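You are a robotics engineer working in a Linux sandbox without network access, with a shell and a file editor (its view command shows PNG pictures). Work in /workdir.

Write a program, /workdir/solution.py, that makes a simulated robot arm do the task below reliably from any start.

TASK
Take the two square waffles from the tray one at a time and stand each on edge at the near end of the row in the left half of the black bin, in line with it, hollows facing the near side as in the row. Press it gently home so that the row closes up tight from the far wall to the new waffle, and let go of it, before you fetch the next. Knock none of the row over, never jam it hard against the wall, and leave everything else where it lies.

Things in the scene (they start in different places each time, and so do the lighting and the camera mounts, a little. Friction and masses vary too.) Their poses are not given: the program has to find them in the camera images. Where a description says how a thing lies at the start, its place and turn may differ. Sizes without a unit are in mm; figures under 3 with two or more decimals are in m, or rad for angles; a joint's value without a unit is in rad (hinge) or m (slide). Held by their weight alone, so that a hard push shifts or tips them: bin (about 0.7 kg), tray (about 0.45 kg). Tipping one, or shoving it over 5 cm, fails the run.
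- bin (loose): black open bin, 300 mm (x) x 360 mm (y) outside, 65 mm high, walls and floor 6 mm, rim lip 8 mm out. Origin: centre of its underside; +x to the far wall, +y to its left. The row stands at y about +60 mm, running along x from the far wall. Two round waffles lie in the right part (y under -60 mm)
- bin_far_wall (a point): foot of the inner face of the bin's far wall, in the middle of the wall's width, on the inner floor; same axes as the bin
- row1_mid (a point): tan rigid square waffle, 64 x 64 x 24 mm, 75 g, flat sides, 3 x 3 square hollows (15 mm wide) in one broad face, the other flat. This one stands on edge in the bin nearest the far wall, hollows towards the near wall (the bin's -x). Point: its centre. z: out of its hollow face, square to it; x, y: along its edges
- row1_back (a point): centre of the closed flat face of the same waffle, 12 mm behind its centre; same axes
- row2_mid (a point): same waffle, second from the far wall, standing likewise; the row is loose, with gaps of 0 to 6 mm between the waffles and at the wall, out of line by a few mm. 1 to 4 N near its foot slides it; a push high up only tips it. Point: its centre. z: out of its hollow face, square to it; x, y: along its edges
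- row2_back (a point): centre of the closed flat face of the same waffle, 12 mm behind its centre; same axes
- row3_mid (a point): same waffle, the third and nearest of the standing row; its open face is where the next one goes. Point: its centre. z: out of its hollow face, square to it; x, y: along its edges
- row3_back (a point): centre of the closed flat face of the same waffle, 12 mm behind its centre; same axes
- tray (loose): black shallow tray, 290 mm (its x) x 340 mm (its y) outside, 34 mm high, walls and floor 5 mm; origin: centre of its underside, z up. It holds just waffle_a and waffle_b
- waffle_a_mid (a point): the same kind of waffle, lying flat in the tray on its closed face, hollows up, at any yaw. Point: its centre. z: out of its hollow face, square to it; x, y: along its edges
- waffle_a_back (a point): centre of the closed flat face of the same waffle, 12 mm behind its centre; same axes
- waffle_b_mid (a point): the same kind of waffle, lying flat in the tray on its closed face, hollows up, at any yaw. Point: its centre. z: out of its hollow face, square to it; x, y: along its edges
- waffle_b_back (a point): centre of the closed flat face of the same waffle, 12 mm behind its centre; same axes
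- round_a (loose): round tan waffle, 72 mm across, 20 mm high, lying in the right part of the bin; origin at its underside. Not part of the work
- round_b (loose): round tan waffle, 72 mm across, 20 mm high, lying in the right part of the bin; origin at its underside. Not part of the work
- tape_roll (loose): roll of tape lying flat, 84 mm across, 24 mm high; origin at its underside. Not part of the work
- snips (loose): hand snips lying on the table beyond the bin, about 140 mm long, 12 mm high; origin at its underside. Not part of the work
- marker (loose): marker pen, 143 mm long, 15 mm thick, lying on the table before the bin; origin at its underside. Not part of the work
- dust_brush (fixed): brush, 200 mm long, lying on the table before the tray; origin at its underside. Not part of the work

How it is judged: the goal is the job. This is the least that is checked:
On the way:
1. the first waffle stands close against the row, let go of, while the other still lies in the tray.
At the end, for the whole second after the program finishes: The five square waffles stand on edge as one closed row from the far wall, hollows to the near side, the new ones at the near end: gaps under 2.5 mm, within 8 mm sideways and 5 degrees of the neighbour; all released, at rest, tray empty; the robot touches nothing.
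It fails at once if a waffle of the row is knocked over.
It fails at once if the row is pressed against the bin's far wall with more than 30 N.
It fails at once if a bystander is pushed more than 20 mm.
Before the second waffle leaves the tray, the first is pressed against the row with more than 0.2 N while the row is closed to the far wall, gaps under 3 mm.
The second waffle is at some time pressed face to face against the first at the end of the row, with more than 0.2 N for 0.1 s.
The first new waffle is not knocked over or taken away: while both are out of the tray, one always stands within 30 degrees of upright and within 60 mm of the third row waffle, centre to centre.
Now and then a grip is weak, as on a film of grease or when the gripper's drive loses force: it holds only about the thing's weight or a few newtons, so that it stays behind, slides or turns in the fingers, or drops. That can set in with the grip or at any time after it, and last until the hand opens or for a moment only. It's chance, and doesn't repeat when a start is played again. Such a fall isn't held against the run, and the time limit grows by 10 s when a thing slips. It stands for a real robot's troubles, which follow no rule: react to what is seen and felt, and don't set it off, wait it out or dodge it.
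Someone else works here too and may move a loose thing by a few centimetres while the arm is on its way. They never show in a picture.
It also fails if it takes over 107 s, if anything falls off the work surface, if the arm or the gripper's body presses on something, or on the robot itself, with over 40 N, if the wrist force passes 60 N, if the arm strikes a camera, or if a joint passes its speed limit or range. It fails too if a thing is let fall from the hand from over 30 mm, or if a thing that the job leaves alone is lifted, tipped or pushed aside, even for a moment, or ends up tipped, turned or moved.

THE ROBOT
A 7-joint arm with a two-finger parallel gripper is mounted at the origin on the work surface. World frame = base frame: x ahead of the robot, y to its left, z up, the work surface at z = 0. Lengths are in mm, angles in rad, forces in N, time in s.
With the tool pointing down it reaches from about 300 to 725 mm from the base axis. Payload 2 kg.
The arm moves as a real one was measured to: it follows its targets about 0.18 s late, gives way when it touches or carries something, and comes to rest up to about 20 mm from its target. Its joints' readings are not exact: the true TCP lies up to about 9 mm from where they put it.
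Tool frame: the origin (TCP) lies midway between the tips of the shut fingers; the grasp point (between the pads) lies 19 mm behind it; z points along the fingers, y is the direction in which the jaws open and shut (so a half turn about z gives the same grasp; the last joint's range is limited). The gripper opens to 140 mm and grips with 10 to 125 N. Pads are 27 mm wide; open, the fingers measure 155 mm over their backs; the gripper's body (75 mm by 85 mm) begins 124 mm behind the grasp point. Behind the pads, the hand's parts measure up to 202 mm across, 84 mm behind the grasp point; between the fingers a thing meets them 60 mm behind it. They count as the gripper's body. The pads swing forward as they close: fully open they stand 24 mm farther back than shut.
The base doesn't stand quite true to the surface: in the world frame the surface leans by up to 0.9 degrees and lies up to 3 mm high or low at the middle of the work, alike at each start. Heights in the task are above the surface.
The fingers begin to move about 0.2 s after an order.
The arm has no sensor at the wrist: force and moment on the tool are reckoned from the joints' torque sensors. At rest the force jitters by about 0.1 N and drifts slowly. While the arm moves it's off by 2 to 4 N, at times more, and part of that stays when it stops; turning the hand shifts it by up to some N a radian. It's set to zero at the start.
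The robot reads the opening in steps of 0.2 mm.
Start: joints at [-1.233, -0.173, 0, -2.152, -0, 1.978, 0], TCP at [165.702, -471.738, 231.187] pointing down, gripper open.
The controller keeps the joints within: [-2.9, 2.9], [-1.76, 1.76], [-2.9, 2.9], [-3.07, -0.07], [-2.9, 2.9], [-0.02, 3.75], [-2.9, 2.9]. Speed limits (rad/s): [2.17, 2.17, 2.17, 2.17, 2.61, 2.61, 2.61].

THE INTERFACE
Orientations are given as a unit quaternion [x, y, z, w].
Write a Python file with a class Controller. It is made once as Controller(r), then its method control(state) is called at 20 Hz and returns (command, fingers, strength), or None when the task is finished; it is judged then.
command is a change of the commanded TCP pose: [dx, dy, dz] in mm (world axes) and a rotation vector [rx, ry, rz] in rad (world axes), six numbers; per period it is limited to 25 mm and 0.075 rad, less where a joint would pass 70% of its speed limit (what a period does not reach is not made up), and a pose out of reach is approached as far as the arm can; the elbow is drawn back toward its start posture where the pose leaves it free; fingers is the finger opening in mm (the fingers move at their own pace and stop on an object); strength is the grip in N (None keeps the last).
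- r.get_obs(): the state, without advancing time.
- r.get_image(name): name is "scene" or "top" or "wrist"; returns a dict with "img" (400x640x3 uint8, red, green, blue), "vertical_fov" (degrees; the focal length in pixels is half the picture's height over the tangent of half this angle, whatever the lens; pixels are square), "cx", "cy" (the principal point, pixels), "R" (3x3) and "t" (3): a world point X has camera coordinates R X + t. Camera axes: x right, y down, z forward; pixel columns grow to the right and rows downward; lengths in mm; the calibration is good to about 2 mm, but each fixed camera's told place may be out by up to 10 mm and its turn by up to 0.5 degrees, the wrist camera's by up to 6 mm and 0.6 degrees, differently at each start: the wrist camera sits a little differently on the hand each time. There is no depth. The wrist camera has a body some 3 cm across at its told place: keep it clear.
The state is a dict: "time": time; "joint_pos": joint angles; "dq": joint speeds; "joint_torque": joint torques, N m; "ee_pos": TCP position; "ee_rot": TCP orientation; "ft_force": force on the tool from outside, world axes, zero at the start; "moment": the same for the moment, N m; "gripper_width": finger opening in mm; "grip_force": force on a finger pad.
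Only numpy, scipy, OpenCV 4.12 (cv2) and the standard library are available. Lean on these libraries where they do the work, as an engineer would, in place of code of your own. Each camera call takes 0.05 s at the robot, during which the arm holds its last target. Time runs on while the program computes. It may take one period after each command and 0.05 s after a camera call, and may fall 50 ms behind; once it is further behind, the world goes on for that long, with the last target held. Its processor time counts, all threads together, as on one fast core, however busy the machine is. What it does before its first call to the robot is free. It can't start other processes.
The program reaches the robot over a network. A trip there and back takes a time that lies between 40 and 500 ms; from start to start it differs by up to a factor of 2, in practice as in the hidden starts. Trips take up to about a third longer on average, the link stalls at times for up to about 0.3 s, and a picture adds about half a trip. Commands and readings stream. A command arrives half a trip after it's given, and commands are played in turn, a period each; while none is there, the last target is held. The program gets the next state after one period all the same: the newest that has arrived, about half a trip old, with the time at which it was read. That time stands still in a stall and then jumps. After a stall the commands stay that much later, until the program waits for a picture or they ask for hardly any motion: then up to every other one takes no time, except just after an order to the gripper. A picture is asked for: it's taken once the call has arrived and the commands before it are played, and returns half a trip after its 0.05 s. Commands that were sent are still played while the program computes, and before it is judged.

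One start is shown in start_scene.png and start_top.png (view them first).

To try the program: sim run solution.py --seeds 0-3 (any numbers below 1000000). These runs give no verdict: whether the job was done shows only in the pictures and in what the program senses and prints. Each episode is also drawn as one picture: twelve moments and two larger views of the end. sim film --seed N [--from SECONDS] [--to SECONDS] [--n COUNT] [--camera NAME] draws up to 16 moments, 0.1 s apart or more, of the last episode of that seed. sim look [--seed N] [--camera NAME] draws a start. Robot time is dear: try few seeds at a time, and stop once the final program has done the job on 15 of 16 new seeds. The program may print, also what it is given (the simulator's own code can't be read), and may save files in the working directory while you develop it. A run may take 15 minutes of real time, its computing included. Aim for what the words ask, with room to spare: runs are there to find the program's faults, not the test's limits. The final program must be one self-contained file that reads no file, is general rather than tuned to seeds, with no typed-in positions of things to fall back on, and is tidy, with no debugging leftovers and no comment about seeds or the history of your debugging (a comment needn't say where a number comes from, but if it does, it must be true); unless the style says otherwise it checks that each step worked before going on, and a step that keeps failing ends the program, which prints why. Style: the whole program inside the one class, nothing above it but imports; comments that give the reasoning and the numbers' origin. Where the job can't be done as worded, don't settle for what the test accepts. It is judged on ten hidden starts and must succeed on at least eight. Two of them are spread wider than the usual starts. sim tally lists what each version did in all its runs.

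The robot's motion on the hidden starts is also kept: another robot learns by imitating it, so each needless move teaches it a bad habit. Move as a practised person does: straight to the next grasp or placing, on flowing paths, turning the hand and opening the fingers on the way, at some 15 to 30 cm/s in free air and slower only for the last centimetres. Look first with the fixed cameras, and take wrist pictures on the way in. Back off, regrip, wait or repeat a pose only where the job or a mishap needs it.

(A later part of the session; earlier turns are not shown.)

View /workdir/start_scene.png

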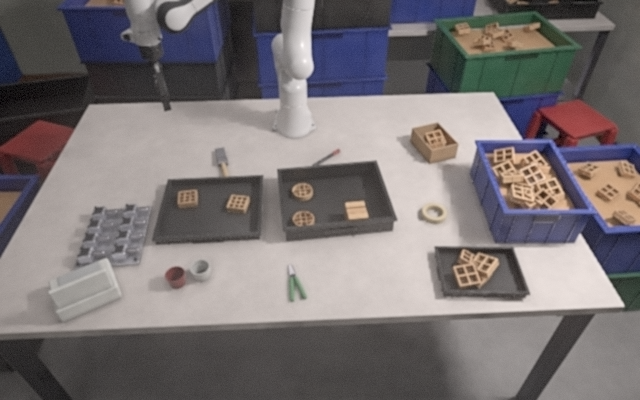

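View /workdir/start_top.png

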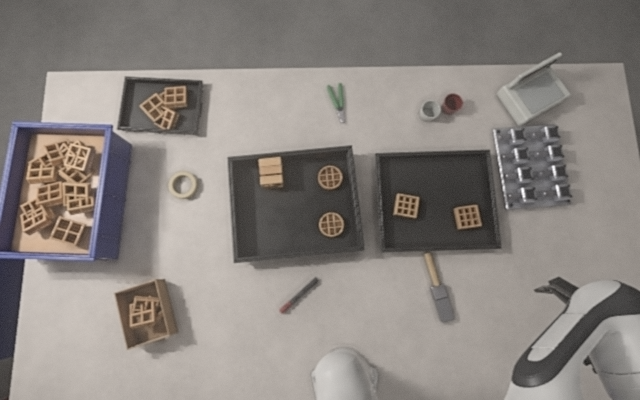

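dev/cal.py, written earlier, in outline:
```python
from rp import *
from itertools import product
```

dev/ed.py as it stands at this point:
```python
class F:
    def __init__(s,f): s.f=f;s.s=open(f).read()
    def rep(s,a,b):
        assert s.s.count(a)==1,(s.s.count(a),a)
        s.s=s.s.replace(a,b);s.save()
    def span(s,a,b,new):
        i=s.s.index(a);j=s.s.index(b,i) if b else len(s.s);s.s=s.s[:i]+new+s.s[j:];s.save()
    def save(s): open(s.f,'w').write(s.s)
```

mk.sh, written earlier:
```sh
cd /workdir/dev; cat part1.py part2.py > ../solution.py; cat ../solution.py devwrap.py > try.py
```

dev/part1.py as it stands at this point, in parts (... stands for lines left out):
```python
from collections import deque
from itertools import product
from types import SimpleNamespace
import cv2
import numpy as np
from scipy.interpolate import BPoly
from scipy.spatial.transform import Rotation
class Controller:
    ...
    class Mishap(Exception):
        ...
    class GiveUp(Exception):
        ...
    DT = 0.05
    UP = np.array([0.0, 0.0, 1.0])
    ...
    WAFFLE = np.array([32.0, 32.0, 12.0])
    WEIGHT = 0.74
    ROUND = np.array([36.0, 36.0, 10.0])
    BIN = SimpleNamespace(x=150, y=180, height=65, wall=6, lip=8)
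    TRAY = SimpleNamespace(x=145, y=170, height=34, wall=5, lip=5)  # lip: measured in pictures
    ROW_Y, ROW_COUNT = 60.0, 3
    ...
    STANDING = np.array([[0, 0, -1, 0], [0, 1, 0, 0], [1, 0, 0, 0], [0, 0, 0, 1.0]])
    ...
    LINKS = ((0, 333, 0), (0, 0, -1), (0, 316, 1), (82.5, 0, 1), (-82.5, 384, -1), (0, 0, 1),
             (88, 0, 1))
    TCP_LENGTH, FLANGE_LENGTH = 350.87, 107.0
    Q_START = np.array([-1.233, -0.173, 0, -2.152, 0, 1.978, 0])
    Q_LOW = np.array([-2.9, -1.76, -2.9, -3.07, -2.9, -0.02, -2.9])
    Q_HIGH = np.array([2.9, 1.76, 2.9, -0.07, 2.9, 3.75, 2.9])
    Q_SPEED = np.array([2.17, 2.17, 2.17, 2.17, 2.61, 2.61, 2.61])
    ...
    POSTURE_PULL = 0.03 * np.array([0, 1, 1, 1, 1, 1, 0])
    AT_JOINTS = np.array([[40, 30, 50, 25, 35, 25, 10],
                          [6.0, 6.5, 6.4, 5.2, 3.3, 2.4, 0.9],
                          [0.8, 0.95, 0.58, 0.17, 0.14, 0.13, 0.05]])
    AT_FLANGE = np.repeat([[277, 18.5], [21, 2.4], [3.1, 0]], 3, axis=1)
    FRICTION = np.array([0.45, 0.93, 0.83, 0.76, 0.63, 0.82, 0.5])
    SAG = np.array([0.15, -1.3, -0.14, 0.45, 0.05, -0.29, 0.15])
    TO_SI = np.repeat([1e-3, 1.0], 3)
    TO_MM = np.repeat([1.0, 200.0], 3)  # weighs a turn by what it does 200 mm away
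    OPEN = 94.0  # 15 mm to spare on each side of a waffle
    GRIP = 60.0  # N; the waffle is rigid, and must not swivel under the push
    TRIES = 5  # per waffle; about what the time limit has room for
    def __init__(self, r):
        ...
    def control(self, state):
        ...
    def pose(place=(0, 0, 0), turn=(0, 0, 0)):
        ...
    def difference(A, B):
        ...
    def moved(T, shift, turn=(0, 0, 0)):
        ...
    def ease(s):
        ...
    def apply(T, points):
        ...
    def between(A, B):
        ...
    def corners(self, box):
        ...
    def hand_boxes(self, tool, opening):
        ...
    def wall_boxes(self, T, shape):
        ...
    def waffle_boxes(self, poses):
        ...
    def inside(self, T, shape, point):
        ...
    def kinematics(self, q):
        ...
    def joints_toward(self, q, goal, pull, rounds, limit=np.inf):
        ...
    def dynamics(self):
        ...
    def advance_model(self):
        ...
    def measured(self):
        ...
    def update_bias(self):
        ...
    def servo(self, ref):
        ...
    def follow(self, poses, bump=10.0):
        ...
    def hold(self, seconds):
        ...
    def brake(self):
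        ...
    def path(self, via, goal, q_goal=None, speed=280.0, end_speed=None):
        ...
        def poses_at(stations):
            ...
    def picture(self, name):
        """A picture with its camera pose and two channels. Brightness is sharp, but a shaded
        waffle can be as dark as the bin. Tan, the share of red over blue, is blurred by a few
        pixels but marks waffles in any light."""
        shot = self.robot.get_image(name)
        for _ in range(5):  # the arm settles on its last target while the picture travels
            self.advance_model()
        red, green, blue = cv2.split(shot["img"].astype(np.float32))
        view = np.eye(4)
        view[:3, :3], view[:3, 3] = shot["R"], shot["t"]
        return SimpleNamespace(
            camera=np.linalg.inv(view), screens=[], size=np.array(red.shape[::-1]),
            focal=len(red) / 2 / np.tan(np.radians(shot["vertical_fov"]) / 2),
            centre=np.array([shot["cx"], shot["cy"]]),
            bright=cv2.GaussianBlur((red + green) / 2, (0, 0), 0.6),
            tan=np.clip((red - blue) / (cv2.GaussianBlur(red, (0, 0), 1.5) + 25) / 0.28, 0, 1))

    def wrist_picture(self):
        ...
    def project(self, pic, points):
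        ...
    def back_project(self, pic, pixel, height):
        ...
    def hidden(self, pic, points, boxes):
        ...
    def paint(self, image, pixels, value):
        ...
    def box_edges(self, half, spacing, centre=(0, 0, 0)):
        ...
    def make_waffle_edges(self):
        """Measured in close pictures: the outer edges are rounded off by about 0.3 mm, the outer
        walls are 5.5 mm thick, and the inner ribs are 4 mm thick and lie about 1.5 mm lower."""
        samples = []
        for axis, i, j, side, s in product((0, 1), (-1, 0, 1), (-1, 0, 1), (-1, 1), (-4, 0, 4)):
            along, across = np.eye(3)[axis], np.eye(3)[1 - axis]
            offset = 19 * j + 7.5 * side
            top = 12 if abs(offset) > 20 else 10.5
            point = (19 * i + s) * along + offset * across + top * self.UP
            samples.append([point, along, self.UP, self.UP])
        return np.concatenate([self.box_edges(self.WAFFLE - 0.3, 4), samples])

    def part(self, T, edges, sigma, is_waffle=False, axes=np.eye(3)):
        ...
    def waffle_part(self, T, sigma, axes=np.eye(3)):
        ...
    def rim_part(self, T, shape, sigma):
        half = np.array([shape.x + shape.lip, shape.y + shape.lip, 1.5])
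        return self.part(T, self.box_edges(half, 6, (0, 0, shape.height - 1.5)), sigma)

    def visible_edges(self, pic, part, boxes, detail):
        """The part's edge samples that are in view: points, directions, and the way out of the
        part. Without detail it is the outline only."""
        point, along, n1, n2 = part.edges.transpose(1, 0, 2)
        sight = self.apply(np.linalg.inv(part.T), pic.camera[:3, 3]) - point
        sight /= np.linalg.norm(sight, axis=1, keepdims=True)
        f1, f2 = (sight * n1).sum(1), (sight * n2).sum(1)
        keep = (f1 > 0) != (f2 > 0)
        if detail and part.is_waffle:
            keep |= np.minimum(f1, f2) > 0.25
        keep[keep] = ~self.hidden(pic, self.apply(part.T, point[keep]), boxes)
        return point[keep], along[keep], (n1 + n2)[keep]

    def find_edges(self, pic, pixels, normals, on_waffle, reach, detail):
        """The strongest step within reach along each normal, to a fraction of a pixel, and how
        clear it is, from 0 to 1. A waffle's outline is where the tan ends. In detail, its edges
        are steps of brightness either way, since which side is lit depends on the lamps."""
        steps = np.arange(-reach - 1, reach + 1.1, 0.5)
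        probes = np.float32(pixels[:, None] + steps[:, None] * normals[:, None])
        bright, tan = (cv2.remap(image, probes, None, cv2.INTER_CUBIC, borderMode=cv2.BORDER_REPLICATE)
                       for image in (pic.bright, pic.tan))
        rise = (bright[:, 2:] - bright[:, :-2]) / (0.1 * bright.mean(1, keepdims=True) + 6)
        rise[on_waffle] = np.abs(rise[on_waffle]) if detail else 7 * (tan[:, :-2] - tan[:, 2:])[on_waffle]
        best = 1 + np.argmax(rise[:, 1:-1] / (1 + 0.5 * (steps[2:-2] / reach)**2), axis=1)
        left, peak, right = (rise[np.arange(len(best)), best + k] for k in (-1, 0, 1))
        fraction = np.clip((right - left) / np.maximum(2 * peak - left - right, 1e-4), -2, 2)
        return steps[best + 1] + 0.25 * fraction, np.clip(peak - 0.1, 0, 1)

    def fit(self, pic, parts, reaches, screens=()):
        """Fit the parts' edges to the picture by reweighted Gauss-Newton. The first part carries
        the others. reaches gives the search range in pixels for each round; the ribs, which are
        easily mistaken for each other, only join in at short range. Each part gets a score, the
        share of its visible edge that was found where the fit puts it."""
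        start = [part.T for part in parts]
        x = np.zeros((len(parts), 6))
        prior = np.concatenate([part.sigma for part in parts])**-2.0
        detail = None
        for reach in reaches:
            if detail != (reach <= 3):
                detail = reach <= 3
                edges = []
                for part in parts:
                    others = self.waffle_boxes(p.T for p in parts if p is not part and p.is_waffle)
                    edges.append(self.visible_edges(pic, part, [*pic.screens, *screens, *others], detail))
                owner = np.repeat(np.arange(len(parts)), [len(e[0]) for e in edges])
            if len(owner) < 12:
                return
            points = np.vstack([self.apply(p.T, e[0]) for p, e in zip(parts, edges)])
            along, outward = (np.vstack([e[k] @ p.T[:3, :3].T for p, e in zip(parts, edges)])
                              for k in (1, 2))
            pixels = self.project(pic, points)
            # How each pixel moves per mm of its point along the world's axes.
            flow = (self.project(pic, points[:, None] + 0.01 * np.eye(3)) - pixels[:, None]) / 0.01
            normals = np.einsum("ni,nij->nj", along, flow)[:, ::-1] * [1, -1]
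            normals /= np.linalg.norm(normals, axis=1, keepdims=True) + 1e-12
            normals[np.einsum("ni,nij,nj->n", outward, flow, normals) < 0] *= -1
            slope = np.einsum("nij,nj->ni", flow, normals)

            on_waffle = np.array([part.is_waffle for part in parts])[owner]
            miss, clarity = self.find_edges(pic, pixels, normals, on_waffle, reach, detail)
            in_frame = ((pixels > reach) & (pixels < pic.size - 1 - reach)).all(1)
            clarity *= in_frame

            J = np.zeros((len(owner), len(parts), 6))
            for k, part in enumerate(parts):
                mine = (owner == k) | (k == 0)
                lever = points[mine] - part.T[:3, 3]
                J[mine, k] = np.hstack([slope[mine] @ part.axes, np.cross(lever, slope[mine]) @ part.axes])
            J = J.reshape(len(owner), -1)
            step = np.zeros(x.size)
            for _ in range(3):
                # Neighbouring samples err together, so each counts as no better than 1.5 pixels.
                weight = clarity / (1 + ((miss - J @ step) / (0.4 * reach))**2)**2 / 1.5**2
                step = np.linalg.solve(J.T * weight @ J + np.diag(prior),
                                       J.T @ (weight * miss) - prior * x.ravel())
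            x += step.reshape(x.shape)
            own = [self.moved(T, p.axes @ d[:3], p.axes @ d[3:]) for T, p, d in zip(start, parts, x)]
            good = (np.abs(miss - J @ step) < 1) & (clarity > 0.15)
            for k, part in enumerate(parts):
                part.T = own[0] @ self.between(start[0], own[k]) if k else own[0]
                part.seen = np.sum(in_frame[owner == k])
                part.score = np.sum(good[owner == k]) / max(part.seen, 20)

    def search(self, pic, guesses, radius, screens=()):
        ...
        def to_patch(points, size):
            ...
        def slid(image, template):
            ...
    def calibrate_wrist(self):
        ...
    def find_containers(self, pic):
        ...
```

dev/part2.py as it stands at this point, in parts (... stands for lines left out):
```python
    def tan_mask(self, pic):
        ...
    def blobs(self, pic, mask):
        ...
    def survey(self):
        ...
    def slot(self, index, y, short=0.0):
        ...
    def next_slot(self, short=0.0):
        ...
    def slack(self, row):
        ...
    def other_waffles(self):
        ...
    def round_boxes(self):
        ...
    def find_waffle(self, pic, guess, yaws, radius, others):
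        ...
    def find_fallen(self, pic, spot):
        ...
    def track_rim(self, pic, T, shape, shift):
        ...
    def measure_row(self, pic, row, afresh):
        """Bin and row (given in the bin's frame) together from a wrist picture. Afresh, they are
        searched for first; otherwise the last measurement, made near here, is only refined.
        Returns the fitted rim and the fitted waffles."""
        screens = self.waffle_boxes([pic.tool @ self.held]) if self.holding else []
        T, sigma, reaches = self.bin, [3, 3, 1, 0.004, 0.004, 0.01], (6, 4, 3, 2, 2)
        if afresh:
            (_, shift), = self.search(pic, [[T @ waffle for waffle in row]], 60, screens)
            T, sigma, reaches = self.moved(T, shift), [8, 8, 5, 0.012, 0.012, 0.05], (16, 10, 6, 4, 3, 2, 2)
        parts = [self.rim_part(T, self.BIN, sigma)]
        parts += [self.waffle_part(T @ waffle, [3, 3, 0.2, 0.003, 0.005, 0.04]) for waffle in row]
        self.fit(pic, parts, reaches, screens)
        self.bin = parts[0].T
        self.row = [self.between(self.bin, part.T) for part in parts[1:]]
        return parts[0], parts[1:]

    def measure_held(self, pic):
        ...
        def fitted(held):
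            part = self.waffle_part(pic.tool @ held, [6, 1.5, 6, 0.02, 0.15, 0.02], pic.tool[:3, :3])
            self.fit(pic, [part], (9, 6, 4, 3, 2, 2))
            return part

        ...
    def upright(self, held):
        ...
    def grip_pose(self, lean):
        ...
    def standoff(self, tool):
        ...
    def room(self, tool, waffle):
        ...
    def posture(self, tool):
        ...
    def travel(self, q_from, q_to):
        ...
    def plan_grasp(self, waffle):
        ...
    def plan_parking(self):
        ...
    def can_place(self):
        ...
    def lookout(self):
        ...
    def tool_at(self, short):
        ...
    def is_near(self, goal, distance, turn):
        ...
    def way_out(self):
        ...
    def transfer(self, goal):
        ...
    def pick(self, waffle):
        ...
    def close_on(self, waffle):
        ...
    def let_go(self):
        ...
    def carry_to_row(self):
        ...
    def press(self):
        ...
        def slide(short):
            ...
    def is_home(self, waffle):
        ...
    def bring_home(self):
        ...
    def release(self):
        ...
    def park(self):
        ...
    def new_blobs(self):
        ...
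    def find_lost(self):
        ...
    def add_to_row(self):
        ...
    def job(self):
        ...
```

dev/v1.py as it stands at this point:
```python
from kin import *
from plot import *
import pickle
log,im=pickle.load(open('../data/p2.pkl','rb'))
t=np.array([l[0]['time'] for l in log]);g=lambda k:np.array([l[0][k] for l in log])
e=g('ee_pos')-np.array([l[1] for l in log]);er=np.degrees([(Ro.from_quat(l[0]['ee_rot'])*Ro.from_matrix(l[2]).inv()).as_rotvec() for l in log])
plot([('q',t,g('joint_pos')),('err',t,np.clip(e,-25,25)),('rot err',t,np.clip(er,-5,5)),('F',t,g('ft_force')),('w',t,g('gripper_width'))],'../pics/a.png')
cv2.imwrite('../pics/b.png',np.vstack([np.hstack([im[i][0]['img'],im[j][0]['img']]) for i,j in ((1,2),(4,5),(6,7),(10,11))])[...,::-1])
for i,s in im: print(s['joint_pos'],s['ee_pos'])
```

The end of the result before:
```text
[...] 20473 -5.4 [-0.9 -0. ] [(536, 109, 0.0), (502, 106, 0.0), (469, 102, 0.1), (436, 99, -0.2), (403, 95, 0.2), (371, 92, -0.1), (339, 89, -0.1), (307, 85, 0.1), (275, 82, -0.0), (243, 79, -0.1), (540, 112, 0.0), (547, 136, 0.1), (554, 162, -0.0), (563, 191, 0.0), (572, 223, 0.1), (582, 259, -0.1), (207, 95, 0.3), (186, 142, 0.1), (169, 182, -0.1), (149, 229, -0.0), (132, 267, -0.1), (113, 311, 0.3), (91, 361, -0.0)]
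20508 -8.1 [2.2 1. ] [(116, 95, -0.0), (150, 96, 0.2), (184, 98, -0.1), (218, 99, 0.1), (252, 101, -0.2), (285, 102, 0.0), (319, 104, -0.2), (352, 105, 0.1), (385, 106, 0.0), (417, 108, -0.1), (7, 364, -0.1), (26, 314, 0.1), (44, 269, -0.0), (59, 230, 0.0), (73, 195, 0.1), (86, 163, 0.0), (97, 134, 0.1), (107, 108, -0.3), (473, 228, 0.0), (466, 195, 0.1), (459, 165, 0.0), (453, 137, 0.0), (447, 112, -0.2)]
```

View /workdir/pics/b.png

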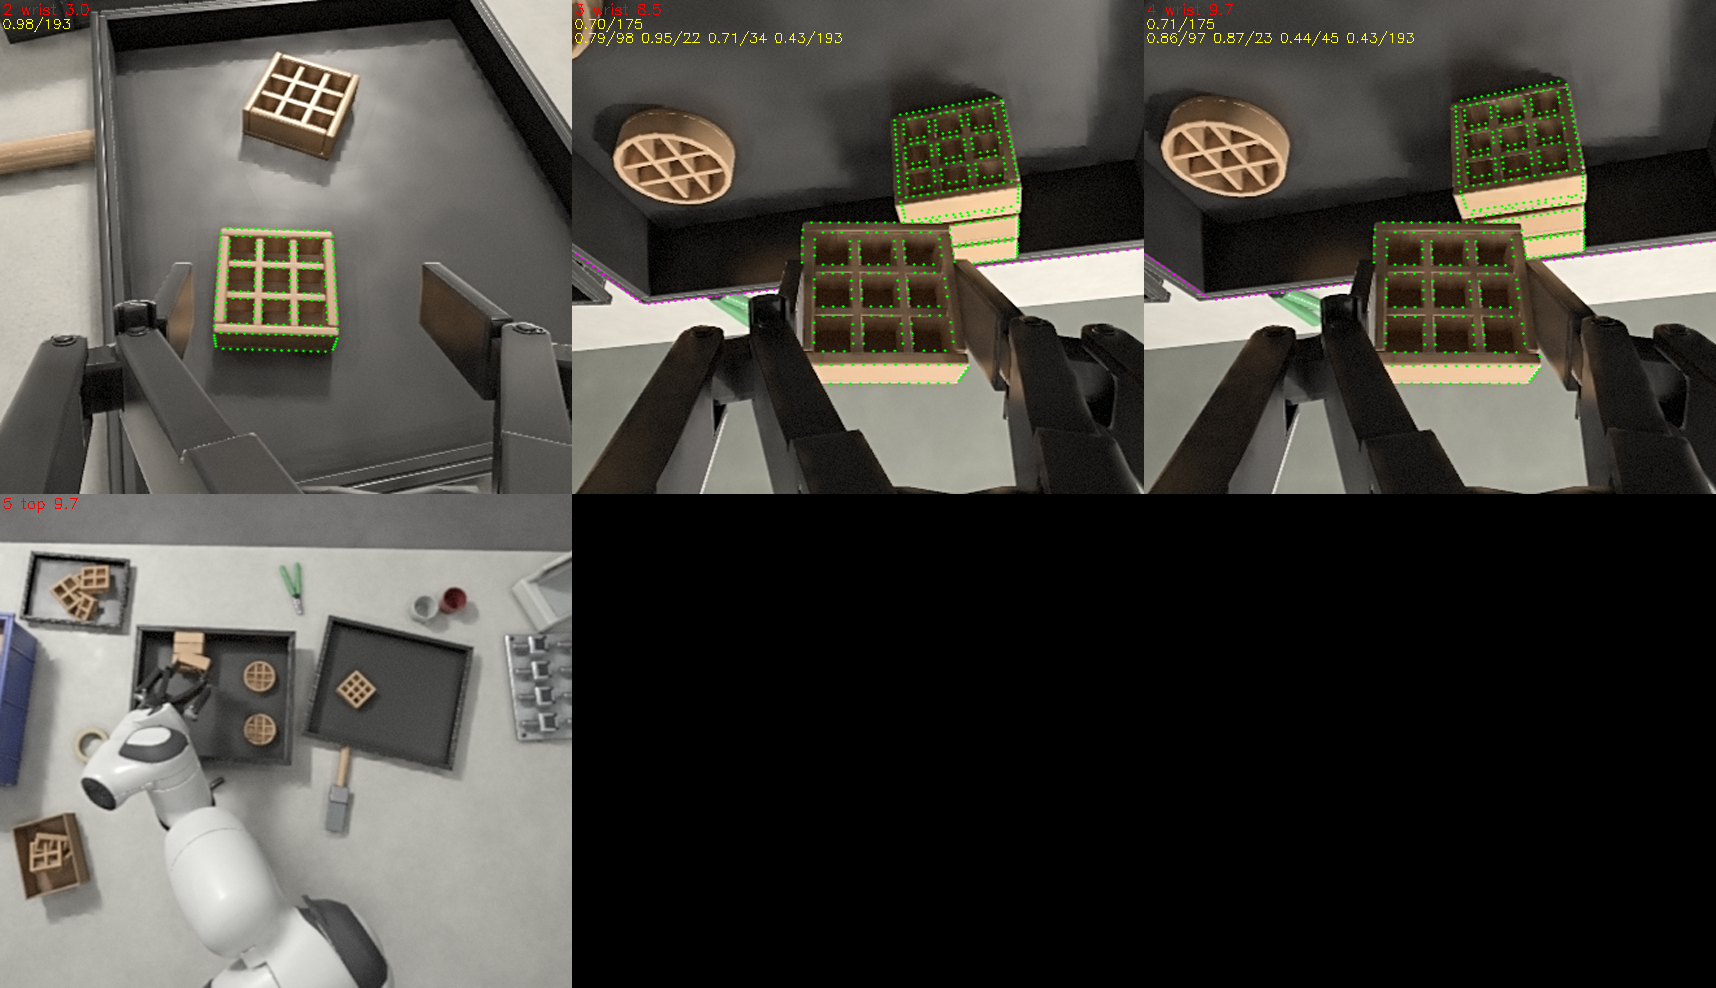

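```bash
cd /workdir/dev; cat > cal2.py <<'E'
from cal import *
for n,i,j in (('19925',5,7),('20473',9,11),('20508',10,12)):
    L=show.load(n);c=C(Rb());pic=look(c,L,j);c.measure_held(pic);rim,W=c.measure_row(pic,c.row,True);A=W[-1].T;B=c.bin;q1=L['obs'][j-2]['joint_pos']
    p=c.waffle_part(A,[9,9,9,.03,.03,.03]);c.fit(pic,[p],(3,2,2,2),c.waffle_boxes([pic.tool@c.held]));print(n,'alone vs joint',(c.difference(p.T,A)*np.repeat([1,57],3)).round(1))
    pic=look(c,L,i);p=c.find_waffle(pic,A,[0],15,[]);print('   close - lookout',p.score,(c.difference(p.T,A)*np.repeat([1,57],3)).round(1),q1.round(2),L['obs'][i-2]['joint_pos'].round(2))
    c.held=c.between(pic.tool,p.T);pic0=look(c,L,i-1);c.measure_held(pic0);print('   held - released',(c.difference(pic0.tool@c.held,p.T)*np.repeat([1,57],3)).round(1))
for n in ('19925','20473','20508'):
    L=show.load(n);K=L['ticks']
    for i in range(2,len(L['shots'])-1):
        c=C(Rb());pic=look(c,L,i);t=L['shots'][i][1];k=[a for a in K if a['st']['time']>t][0]
        print(n,i,'tool at shot - next state',c.difference(pic.tool,show.meas(k['st']))[:3].round(1),'- ref',c.difference(pic.tool,k['ref'])[:3].round(1))
E
python cal2.py
```

```text
19925 alone vs joint [-1.6 -0.   1.8  0.1  0.9 -0.3]
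   close - lookout 0.26842105263157895 [51.1 -9.5  2.3 -0.  -0.2 -3. ] [ 0.08 -0.29  0.53 -2.7  -1.12  2.68  1.92] [ 0.39  0.15  0.14 -2.49 -1.92  2.68  2.44]
   held - released [-54.9   9.   -2.   -0.1   0.1   2.3]
20473 alone vs joint [-2.6  0.3  2.5 -0.5 -0.8 -0.3]
   close - lookout 0.26881720430107525 [55.1 -5.9  2.5  0.3 -0.8  0.2] [ 0.2  -0.11  0.3  -2.54 -1.24  2.59  1.98] [ 0.26  0.24  0.14 -2.37 -2.01  2.76  2.4 ]
   held - released [-57.    4.4   1.6  -0.8   0.9  -0.4]
20508 alone vs joint [-2.7 -0.1  2.2 -0.4 -0.2 -0.2]
   close - lookout 0.6994818652849741 [-5.7 -2.4 -0.4 -0.5  0.5 -0.4] [ 0.43  0.08  0.21 -2.35 -1.4   2.51  2.09] [ 0.37  0.37  0.15 -2.21 -2.1   2.72  2.45]
   held - released [ 5.5  2.1  5.5  0.5 -0.9 -0.6]
19925 2 tool at shot - next state [ 0.6  2.4 -4.4] - ref [-1.9 -0.7 -5.8]
19925 3 tool at shot - next state [-3.9  5.5 -3.4] - ref [-1.3  6.  -2.7]
19925 4 tool at shot - next state [-0.  -0.1 -0. ] - ref [-0.3 -0.  -0.2]
19925 5 tool at shot - next state [-1.4  0.2 -0.9] - ref [ 4.4 -0.6  2.1]
19925 6 tool at shot - next state [-2.9 -3.6 -4.3] - ref [ 1.9 -2.2 -9.2]
19925 7 tool at shot - next state [-3.2  7.  -1.9] - ref [-2.6  7.  -4.3]
19925 8 tool at shot - next state [ 0. -0.  0.] - ref [ 0.1 -0.4  0.3]
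19925 9 tool at shot - next state [-1.6  0.2 -1. ] - ref [ 5.3 -3.2  2.4]
Traceback (most recent call last):
  File "/workdir/dev/cal2.py", line 10, in <module>
    c=C(Rb());pic=look(c,L,i);t=L['shots'][i][1];k=[a for a in K if a['st']['time']>t][0]
                                                   ~~~~~~~~~~~~~~~~~~~~~~~~~~~~~~~~~~~^^^
IndexError: list index out of range
```

```bash
cd /workdir/dev; sed -i 's/self.WAFFLE - 0.3, 4/self.WAFFLE - 0.2, 4/; s/about 0.3 mm, the outer/about 0.2 mm, the outer/' part1.py; sh mk.sh; cat > cal3.py <<'E'
from cal import *
S=[('19925',3),('19925',7),('20473',3),('20473',11),('20508',3),('20508',12),('20508',14),('20361',4),('20361',6),('20361',7)]
Ls={n:show.load(n) for n,_ in S}
for dl,dz in product((0,-1,-2,-3),(0,-1.5)):
    class D(C):
        def rim_part(self,T,shape,sigma):
            half=np.array([shape.x+shape.lip+dl,shape.y+shape.lip+dl,1.5]);return self.part(T,self.box_edges(half,6,(0,0,shape.height+dz-1.5)),sigma)
    dep=[];sl=[];sc=[];st=[];tl=[]
    for n,j in S:
        L=Ls[n];c=D(Rb());pic=look(c,L,j);c.measure_held(pic);rim,W=c.measure_row(pic,c.row,True);A=W[-1].T
        p=c.waffle_part(A,[9,9,9,.03,.03,.03]);c.fit(pic,[p],(3,2,2,2),c.waffle_boxes([pic.tool@c.held]))
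        dep.append((p.T-A)[:3,3]@pic.camera[:3,2]);sl.append(c.slack(c.row));sc.append([rim.score,W[-1].score]);tl.append(np.degrees(c.bin[:2,2]))
        if (n,j) in stall:
            t=L['shots'][j][1];mk=[k['mark'] for k in L['ticks'] if k['st']['time']>t+2.6][0];st.append(stall[n,j]-c.difference(c.tool_at(0),mk)[0])
    print(dl,dz,'dep',np.round(dep,1),'slack',np.round(sl,1),np.mean(sc,0),'stall',np.round(st,1),np.mean(tl,0))
E
python cal3.py
```

```text
0 0 dep [-4.3 -1.6 -4.4 -2.9 -4.2 -2.8 -2.9 -3.4 -5.1 -5. ] slack [ 6.6  0.1  6.3  1.4 11.2  2.7 -0.6  5.6 -0.8 -1.1] [0.89 0.75] stall [-3.6 -2.3 -3.5 -1.5 -3.8] [-0.05 -1.34]
0 -1.5 dep [-0.6  0.1 -2.2 -1.  -2.7 -1.2 -1.6 -1.7 -3.1 -2.8] slack [ 6.5  1.2  7.2  2.1 11.7  3.2 -0.1  6.3  0.1  0.1] [0.88 0.75] stall [-0.4 -2.1 -2.4 -0.6 -2.7] [-0.22 -1.32]
-1 0 dep [-3.2 -0.5 -3.1 -1.6 -3.3 -1.7 -2.2 -2.3 -3.9 -3.6] slack [ 6.9  0.2  6.4  1.4 11.1  2.7 -0.8  5.7 -0.7 -0.7] [0.9  0.75] stall [-3.  -1.7 -2.5 -0.5 -2.8] [-0.1  -1.35]
-1 -1.5 dep [ 0.1  1.3 -1.   0.1 -0.6 -0.4 -0.5 -0.7 -1.6 -1.5] slack [ 6.8  1.5  7.3  2.  13.5  1.9 -0.   6.6  0.4  0.4] [0.81 0.74] stall [-0.2 -1.4 -1.6  0.6 -1.8] [-0.28 -1.27]
-2 0 dep [-2.   0.7 -2.1 -0.6 -2.8 -0.8 -1.3 -1.3 -2.6 -2.2] slack [ 7.   0.3  6.8  1.4 13.1  3.2 -1.   5.9 -0.5 -0.6] [0.84 0.75] stall [-2.1 -0.8 -2.   0.5 -1.8] [-0.18 -1.35]
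-2 -1.5 dep [ -0.    2.6  -0.5   1.4 -10.6   0.4   0.5   0.2  -0.4  -0.2] slack [ 8.3  1.6  8.3  1.8 16.7  1.4 -0.1  6.5  0.7  0.8] [0.89 0.72] stall [-1.9 -0.6 -2.2  1.9 -0.7] [-0.3  -1.25]
-3 0 dep [ -0.8   1.9  -1.    0.6 -11.4   0.3  -0.2  -0.1  -1.1  -0.9] slack [ 7.2  0.4  7.2  1.4 15.8  2.3 -1.1  6.  -0.3 -0.3] [0.91 0.72] stall [-1.3  0.1 -1.7  1.6 -0.8] [-0.23 -1.28]
-3 -1.5 dep [ 1.2  3.8  0.4  2.6 -4.3  1.2  1.7  0.9  1.   1.2] slack [ 8.1  1.7  9.2  1.9 13.9  1.  -0.3  7.5  1.   1.1] [0.84 0.73] stall [-0.5  0.4 -2.5  3.  -0.6] [-0.41 -1.27]
```

```bash
cd /workdir/dev; cat > rob.py <<'E'
from cal import *
from multiprocessing import Pool
def one(a):
    n,i=a;L=show.load(n);rng=np.random.default_rng(0);R=[]
    for k in range(8):
        c=C(Rb());pic=look(c,L,i);e=rng.uniform(-1,1,6)
        if k:
            c.bin=c.moved(c.bin,e[:3]*[25,25,4],e[3:]*[.01,.01,.02]);c.row=[c.moved(T,rng.uniform(-1.5,1.5,3)*[1,1,0]) for T in c.row]
            c.held=c.moved(c.held,rng.uniform(-4,4,3)*[1,.2,1],(0,rng.uniform(-.05,.05),0))
        c.measure_held(pic);hs=max(f[3][0]['score'] for f in c.F);rim,W=c.measure_row(pic,c.row,True)
        R.append(np.r_[c.held[[0,2],3],np.degrees(np.arctan2(-c.held[2,0],-c.held[2,2])),(c.bin@c.next_slot())[:3,3],c.slack(c.row),hs,rim.score,W[-1].score])
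    R=np.array(R);return '%s %2d med %s ptp %s min %s'%(n,i,np.median(R,0)[[0,1,2,5,6,7,8,9]].round(1),np.ptp(R,0)[:7].round(1),R.min(0)[7:].round(2))
if __name__=='__main__':
    S=[]
    for n in sys.argv[1:]:
        L=show.load(n);S+=[(n,i+2) for i,o in enumerate(L['obs']) if o['grip_force']>1 and o['ee_pos'][2]>80 and o['ee_pos'][1]>0]
    with Pool(4) as P:print('\n'.join(P.map(one,S)))
E
python - <<'E'
from ed import F
f=F('part1.py')
f.rep('''        half = np.array([shape.x + shape.lip, shape.y + shape.lip, 1.5])
        return self.part(T, self.box_edges(half, 6, (0, 0, shape.height - 1.5)), sigma)''','''        """The lip's edge is rounded: against the waffles in the same pictures, its outline
        measures 2 mm farther in and 0.7 mm lower than the stated size."""
        half = np.array([shape.x + shape.lip - 2, shape.y + shape.lip - 2, 1.5])
        return self.part(T, self.box_edges(half, 6, (0, 0, shape.height - 2.2)), sigma)''')
f.rep("self.UP, self.UP])","self.UP - side * across / 100, self.UP])")
f.rep("        return point[keep], along[keep], (n1 + n2)[keep]","        outward = np.where((n1 * n2).sum(1, keepdims=True) > 0.5, n1 - n2, n1 + n2)\n        return point[keep], along[keep], outward[keep]")
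f.span("        bright, tan = (cv2.remap","        best = 1 +",'''        def profile(image):
            return cv2.remap(image, probes, None, cv2.INTER_CUBIC, borderMode=cv2.BORDER_REPLICATE)

        bright = profile(pic.bright)
        rise = (bright[:, 2:] - bright[:, :-2]) / (0.1 * bright.mean(1, keepdims=True) + 6)
        if detail:
            fall = np.maximum(-rise, 0.5 * rise)
        else:
            tan = profile(pic.tan if reach > 5 else pic.chroma / 40)
            fall = 7 * (tan[:, :-2] - tan[:, 2:])
        rise[on_waffle] = fall[on_waffle]
''')
f.rep("            bright=cv2","            chroma=red - blue, bright=cv2")
f=F('part2.py')
f.rep("(16, 10, 6, 4, 3, 2, 2)","(12, 7, 5, 4, 3, 3, 2, 2)")
f.rep("[3, 3, 0.2, 0.003, 0.005, 0.04]","[1.5, 2, 0.2, 0.003, 0.005, 0.03]")
f.rep("[8, 8, 5, 0.012","[8, 8, 4, 0.012")
f.rep("(9, 6, 4, 3, 2, 2))\n            return","(9, 5, 4, 3, 3, 2, 2))\n            return")
E
sh mk.sh; python rob.py 19925 20508 20473 20328 20361
```

```text
19925  3 med [ 5.6 -5.2 47.3 42.8  8.1  0.8  0.9  0.8] ptp [0.1 0.2 0.1 2.9 2.  2.2 0.8] min [0.82 0.76 0.76]
19925  7 med [ 6.5 -2.8 48.1 43.5 -0.1  0.8  1.   0.8] ptp [0.2 0.5 0.2 1.3 1.1 1.3 2.6] min [0.79 0.97 0.77]
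20508  3 med [ 8.3 -4.5 47.6 36.3 13.1  0.8  0.9  0.7] ptp [ 0.2  0.6  0.2 16.1  2.1 10.6  4. ] min [0.77 0.22 0.55]
20508  5 med [ 1.6 -7.5 45.4 43.3  5.3  0.8  0.7  0.8] ptp [0.2 0.8 0.3 5.  2.  2.6 3.1] min [0.8  0.51 0.45]
20508 12 med [ 6.6 -1.5 41.8 43.  -4.1  0.9  0.8  0.8] ptp [0.3 1.2 0.6 1.3 0.2 0.7 2.2] min [0.84 0.78 0.77]
20508 14 med [ 6.7 -1.3 41.3 43.  -1.2  0.9  0.9  0.8] ptp [0.1 0.4 0.1 1.2 0.4 0.1 1.3] min [0.86 0.85 0.78]
20473  3 med [ 8.1 -4.3 47.4 42.1  6.3  0.8  0.9  0.8] ptp [ 0.2  0.8  0.3 11.2  5.3  8.7  3.1] min [0.81 0.36 0.7 ]
20473 11 med [ 5.8 -4.6 48.2 43.3 -0.7  0.8  0.8  0.7] ptp [0.7 2.7 1.  4.4 0.7 4.5 1.8] min [0.8  0.75 0.72]
20328  3 med [ 3.8 -3.8 42.7 34.9  8.1  0.8  0.7  0.6] ptp [ 0.1  0.2  0.1 14.1  2.2  8.3  2.2] min [0.82 0.52 0.53]
20328  4 med [ 3.8 -3.7 42.7 33.2  8.4  0.8  0.6  0.6] ptp [0.1 0.2 0.1 3.8 2.6 1.5 1.7] min [0.8 0.6 0.5]
20361  3 med [ 7.5 -4.8 46.9 42.8  6.8  0.8  0.7  0.6] ptp [ 0.1  0.2  0.1 13.6  5.9 10.8  4.4] min [0.76 0.29 0.52]
20361  4 med [ 7.4 -4.9 47.1 43.2  6.1  0.8  0.8  0.7] ptp [0.1 0.2 0.1 4.8 0.6 1.9 3.1] min [0.78 0.61 0.66]
20361  6 med [ 7.5 -4.7 47.  43.6 -0.6  0.8  0.8  0.7] ptp [0.1 0.2 0.1 4.5 0.4 2.2 1.9] min [0.79 0.59 0.63]
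20361  7 med [ 7.5 -5.1 47.5 43.5 -0.3  0.8  0.8  0.6] ptp [0.1 0.2 0.1 4.6 0.4 2.3 2.2] min [0.82 0.61 0.63]
```

```bash
cd /workdir/dev; python - <<'E'
from ed import F
f=F('part1.py')
f.rep("                # Neighbouring samples err together, so each counts as no better than 1.5 pixels.\n","")
f.rep("(0.4 * reach))**2)**2 / 1.5**2","(0.4 * reach))**2)**2 / (0.3 * reach)**2")
E
sh mk.sh; python rob.py 19925 20508 20473 20328 20361
cat > dbg.py <<'E'
from cal import *
n,i=sys.argv[1],int(sys.argv[2]);L=show.load(n);c=C(Rb());pic=look(c,L,i);c.measure_held(pic);c.measure_row(pic,c.row,True);L['fits']=c.F[-1:]
show.shots(L,[i],z=4,crop=(slice(70,290),slice(270,540)),cols=1);a=cv2.imread('../pics/b.png')
g=cv2.resize(L['shots'][i][2]['img'][70:290,270:540,::-1],None,fx=4,fy=4,interpolation=cv2.INTER_CUBIC);g=np.uint8((g/255)**.6*255)
cv2.imwrite('../pics/b.png',np.hstack([a,g]))
E
python dbg.py 20328 4
```

View /workdir/pics/b.png

```text
19925  3 med [ 5.5 -5.3 47.3 42.9  7.8  0.8  0.9  0.8] ptp [ 0.   0.   0.  11.   4.3  6.1  4.8] min [0.8  0.76 0.63]
19925  7 med [ 6.5 -2.8 48.1 43.3  0.9  0.8  0.9  0.8] ptp [0.  0.1 0.  0.2 0.7 0.  0.3] min [0.79 0.95 0.77]
20508  3 med [ 8.4 -4.4 47.5 39.6 11.1  0.8  0.7  0.8] ptp [ 0.   0.1  0.  14.1  2.3 14.6  6.2] min [0.78 0.28 0.55]
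20508  5 med [ 1.6 -7.5 45.4 42.5  1.2  0.8  1.   0.8] ptp [0.  0.1 0.1 2.  2.7 0.6 4.9] min [0.81 0.92 0.45]
20508 12 med [ 6.6 -1.5 41.8 42.2 -5.7  0.9  0.9  0.8] ptp [0.  0.1 0.  0.4 0.8 0.  0.4] min [0.86 0.87 0.8 ]
20508 14 med [ 6.7 -1.4 41.3 42.9 -0.7  0.9  0.9  0.8] ptp [0.  0.1 0.  0.7 0.1 0.  0.8] min [0.86 0.86 0.78]
20473  3 med [ 8.2 -4.  47.3 42.9  6.3  0.8  1.   0.8] ptp [0.  0.1 0.1 8.9 2.  5.5 3.2] min [0.81 0.71 0.74]
20473 11 med [ 5.9 -4.3 47.9 43.5  1.3  0.8  1.   0.7] ptp [0.1 0.4 0.2 4.8 0.9 4.  4.5] min [0.83 0.71 0.73]
20328  3 med [ 3.8 -3.9 42.7 37.7  9.2  0.8  0.8  0.7] ptp [ 0.   0.   0.  14.8  2.   6.9  6.6] min [0.81 0.67 0.6 ]
20328  4 med [ 3.8 -3.8 42.7 33.4 10.2  0.8  0.8  0.5] ptp [0.  0.  0.  7.2 2.4 5.2 2.7] min [0.79 0.78 0.5 ]
20361  3 med [ 7.5 -4.8 46.9 43.   6.1  0.8  0.7  0.6] ptp [0.  0.1 0.  7.1 3.9 5.  3.4] min [0.78 0.36 0.61]
20361  4 med [ 7.4 -4.9 47.1 43.4  4.8  0.8  0.7  0.7] ptp [0.  0.  0.  5.8 0.9 1.6 3.8] min [0.79 0.63 0.67]
20361  6 med [ 7.5 -4.7 47.  43.3 -0.3  0.8  0.8  0.7] ptp [0.1 0.2 0.  3.9 0.3 1.8 1.8] min [0.78 0.58 0.65]
20361  7 med [ 7.4 -5.1 47.5 43.2 -0.   0.8  0.9  0.6] ptp [0.  0.1 0.  3.8 0.4 2.1 1.9] min [0.84 0.6  0.64]
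```

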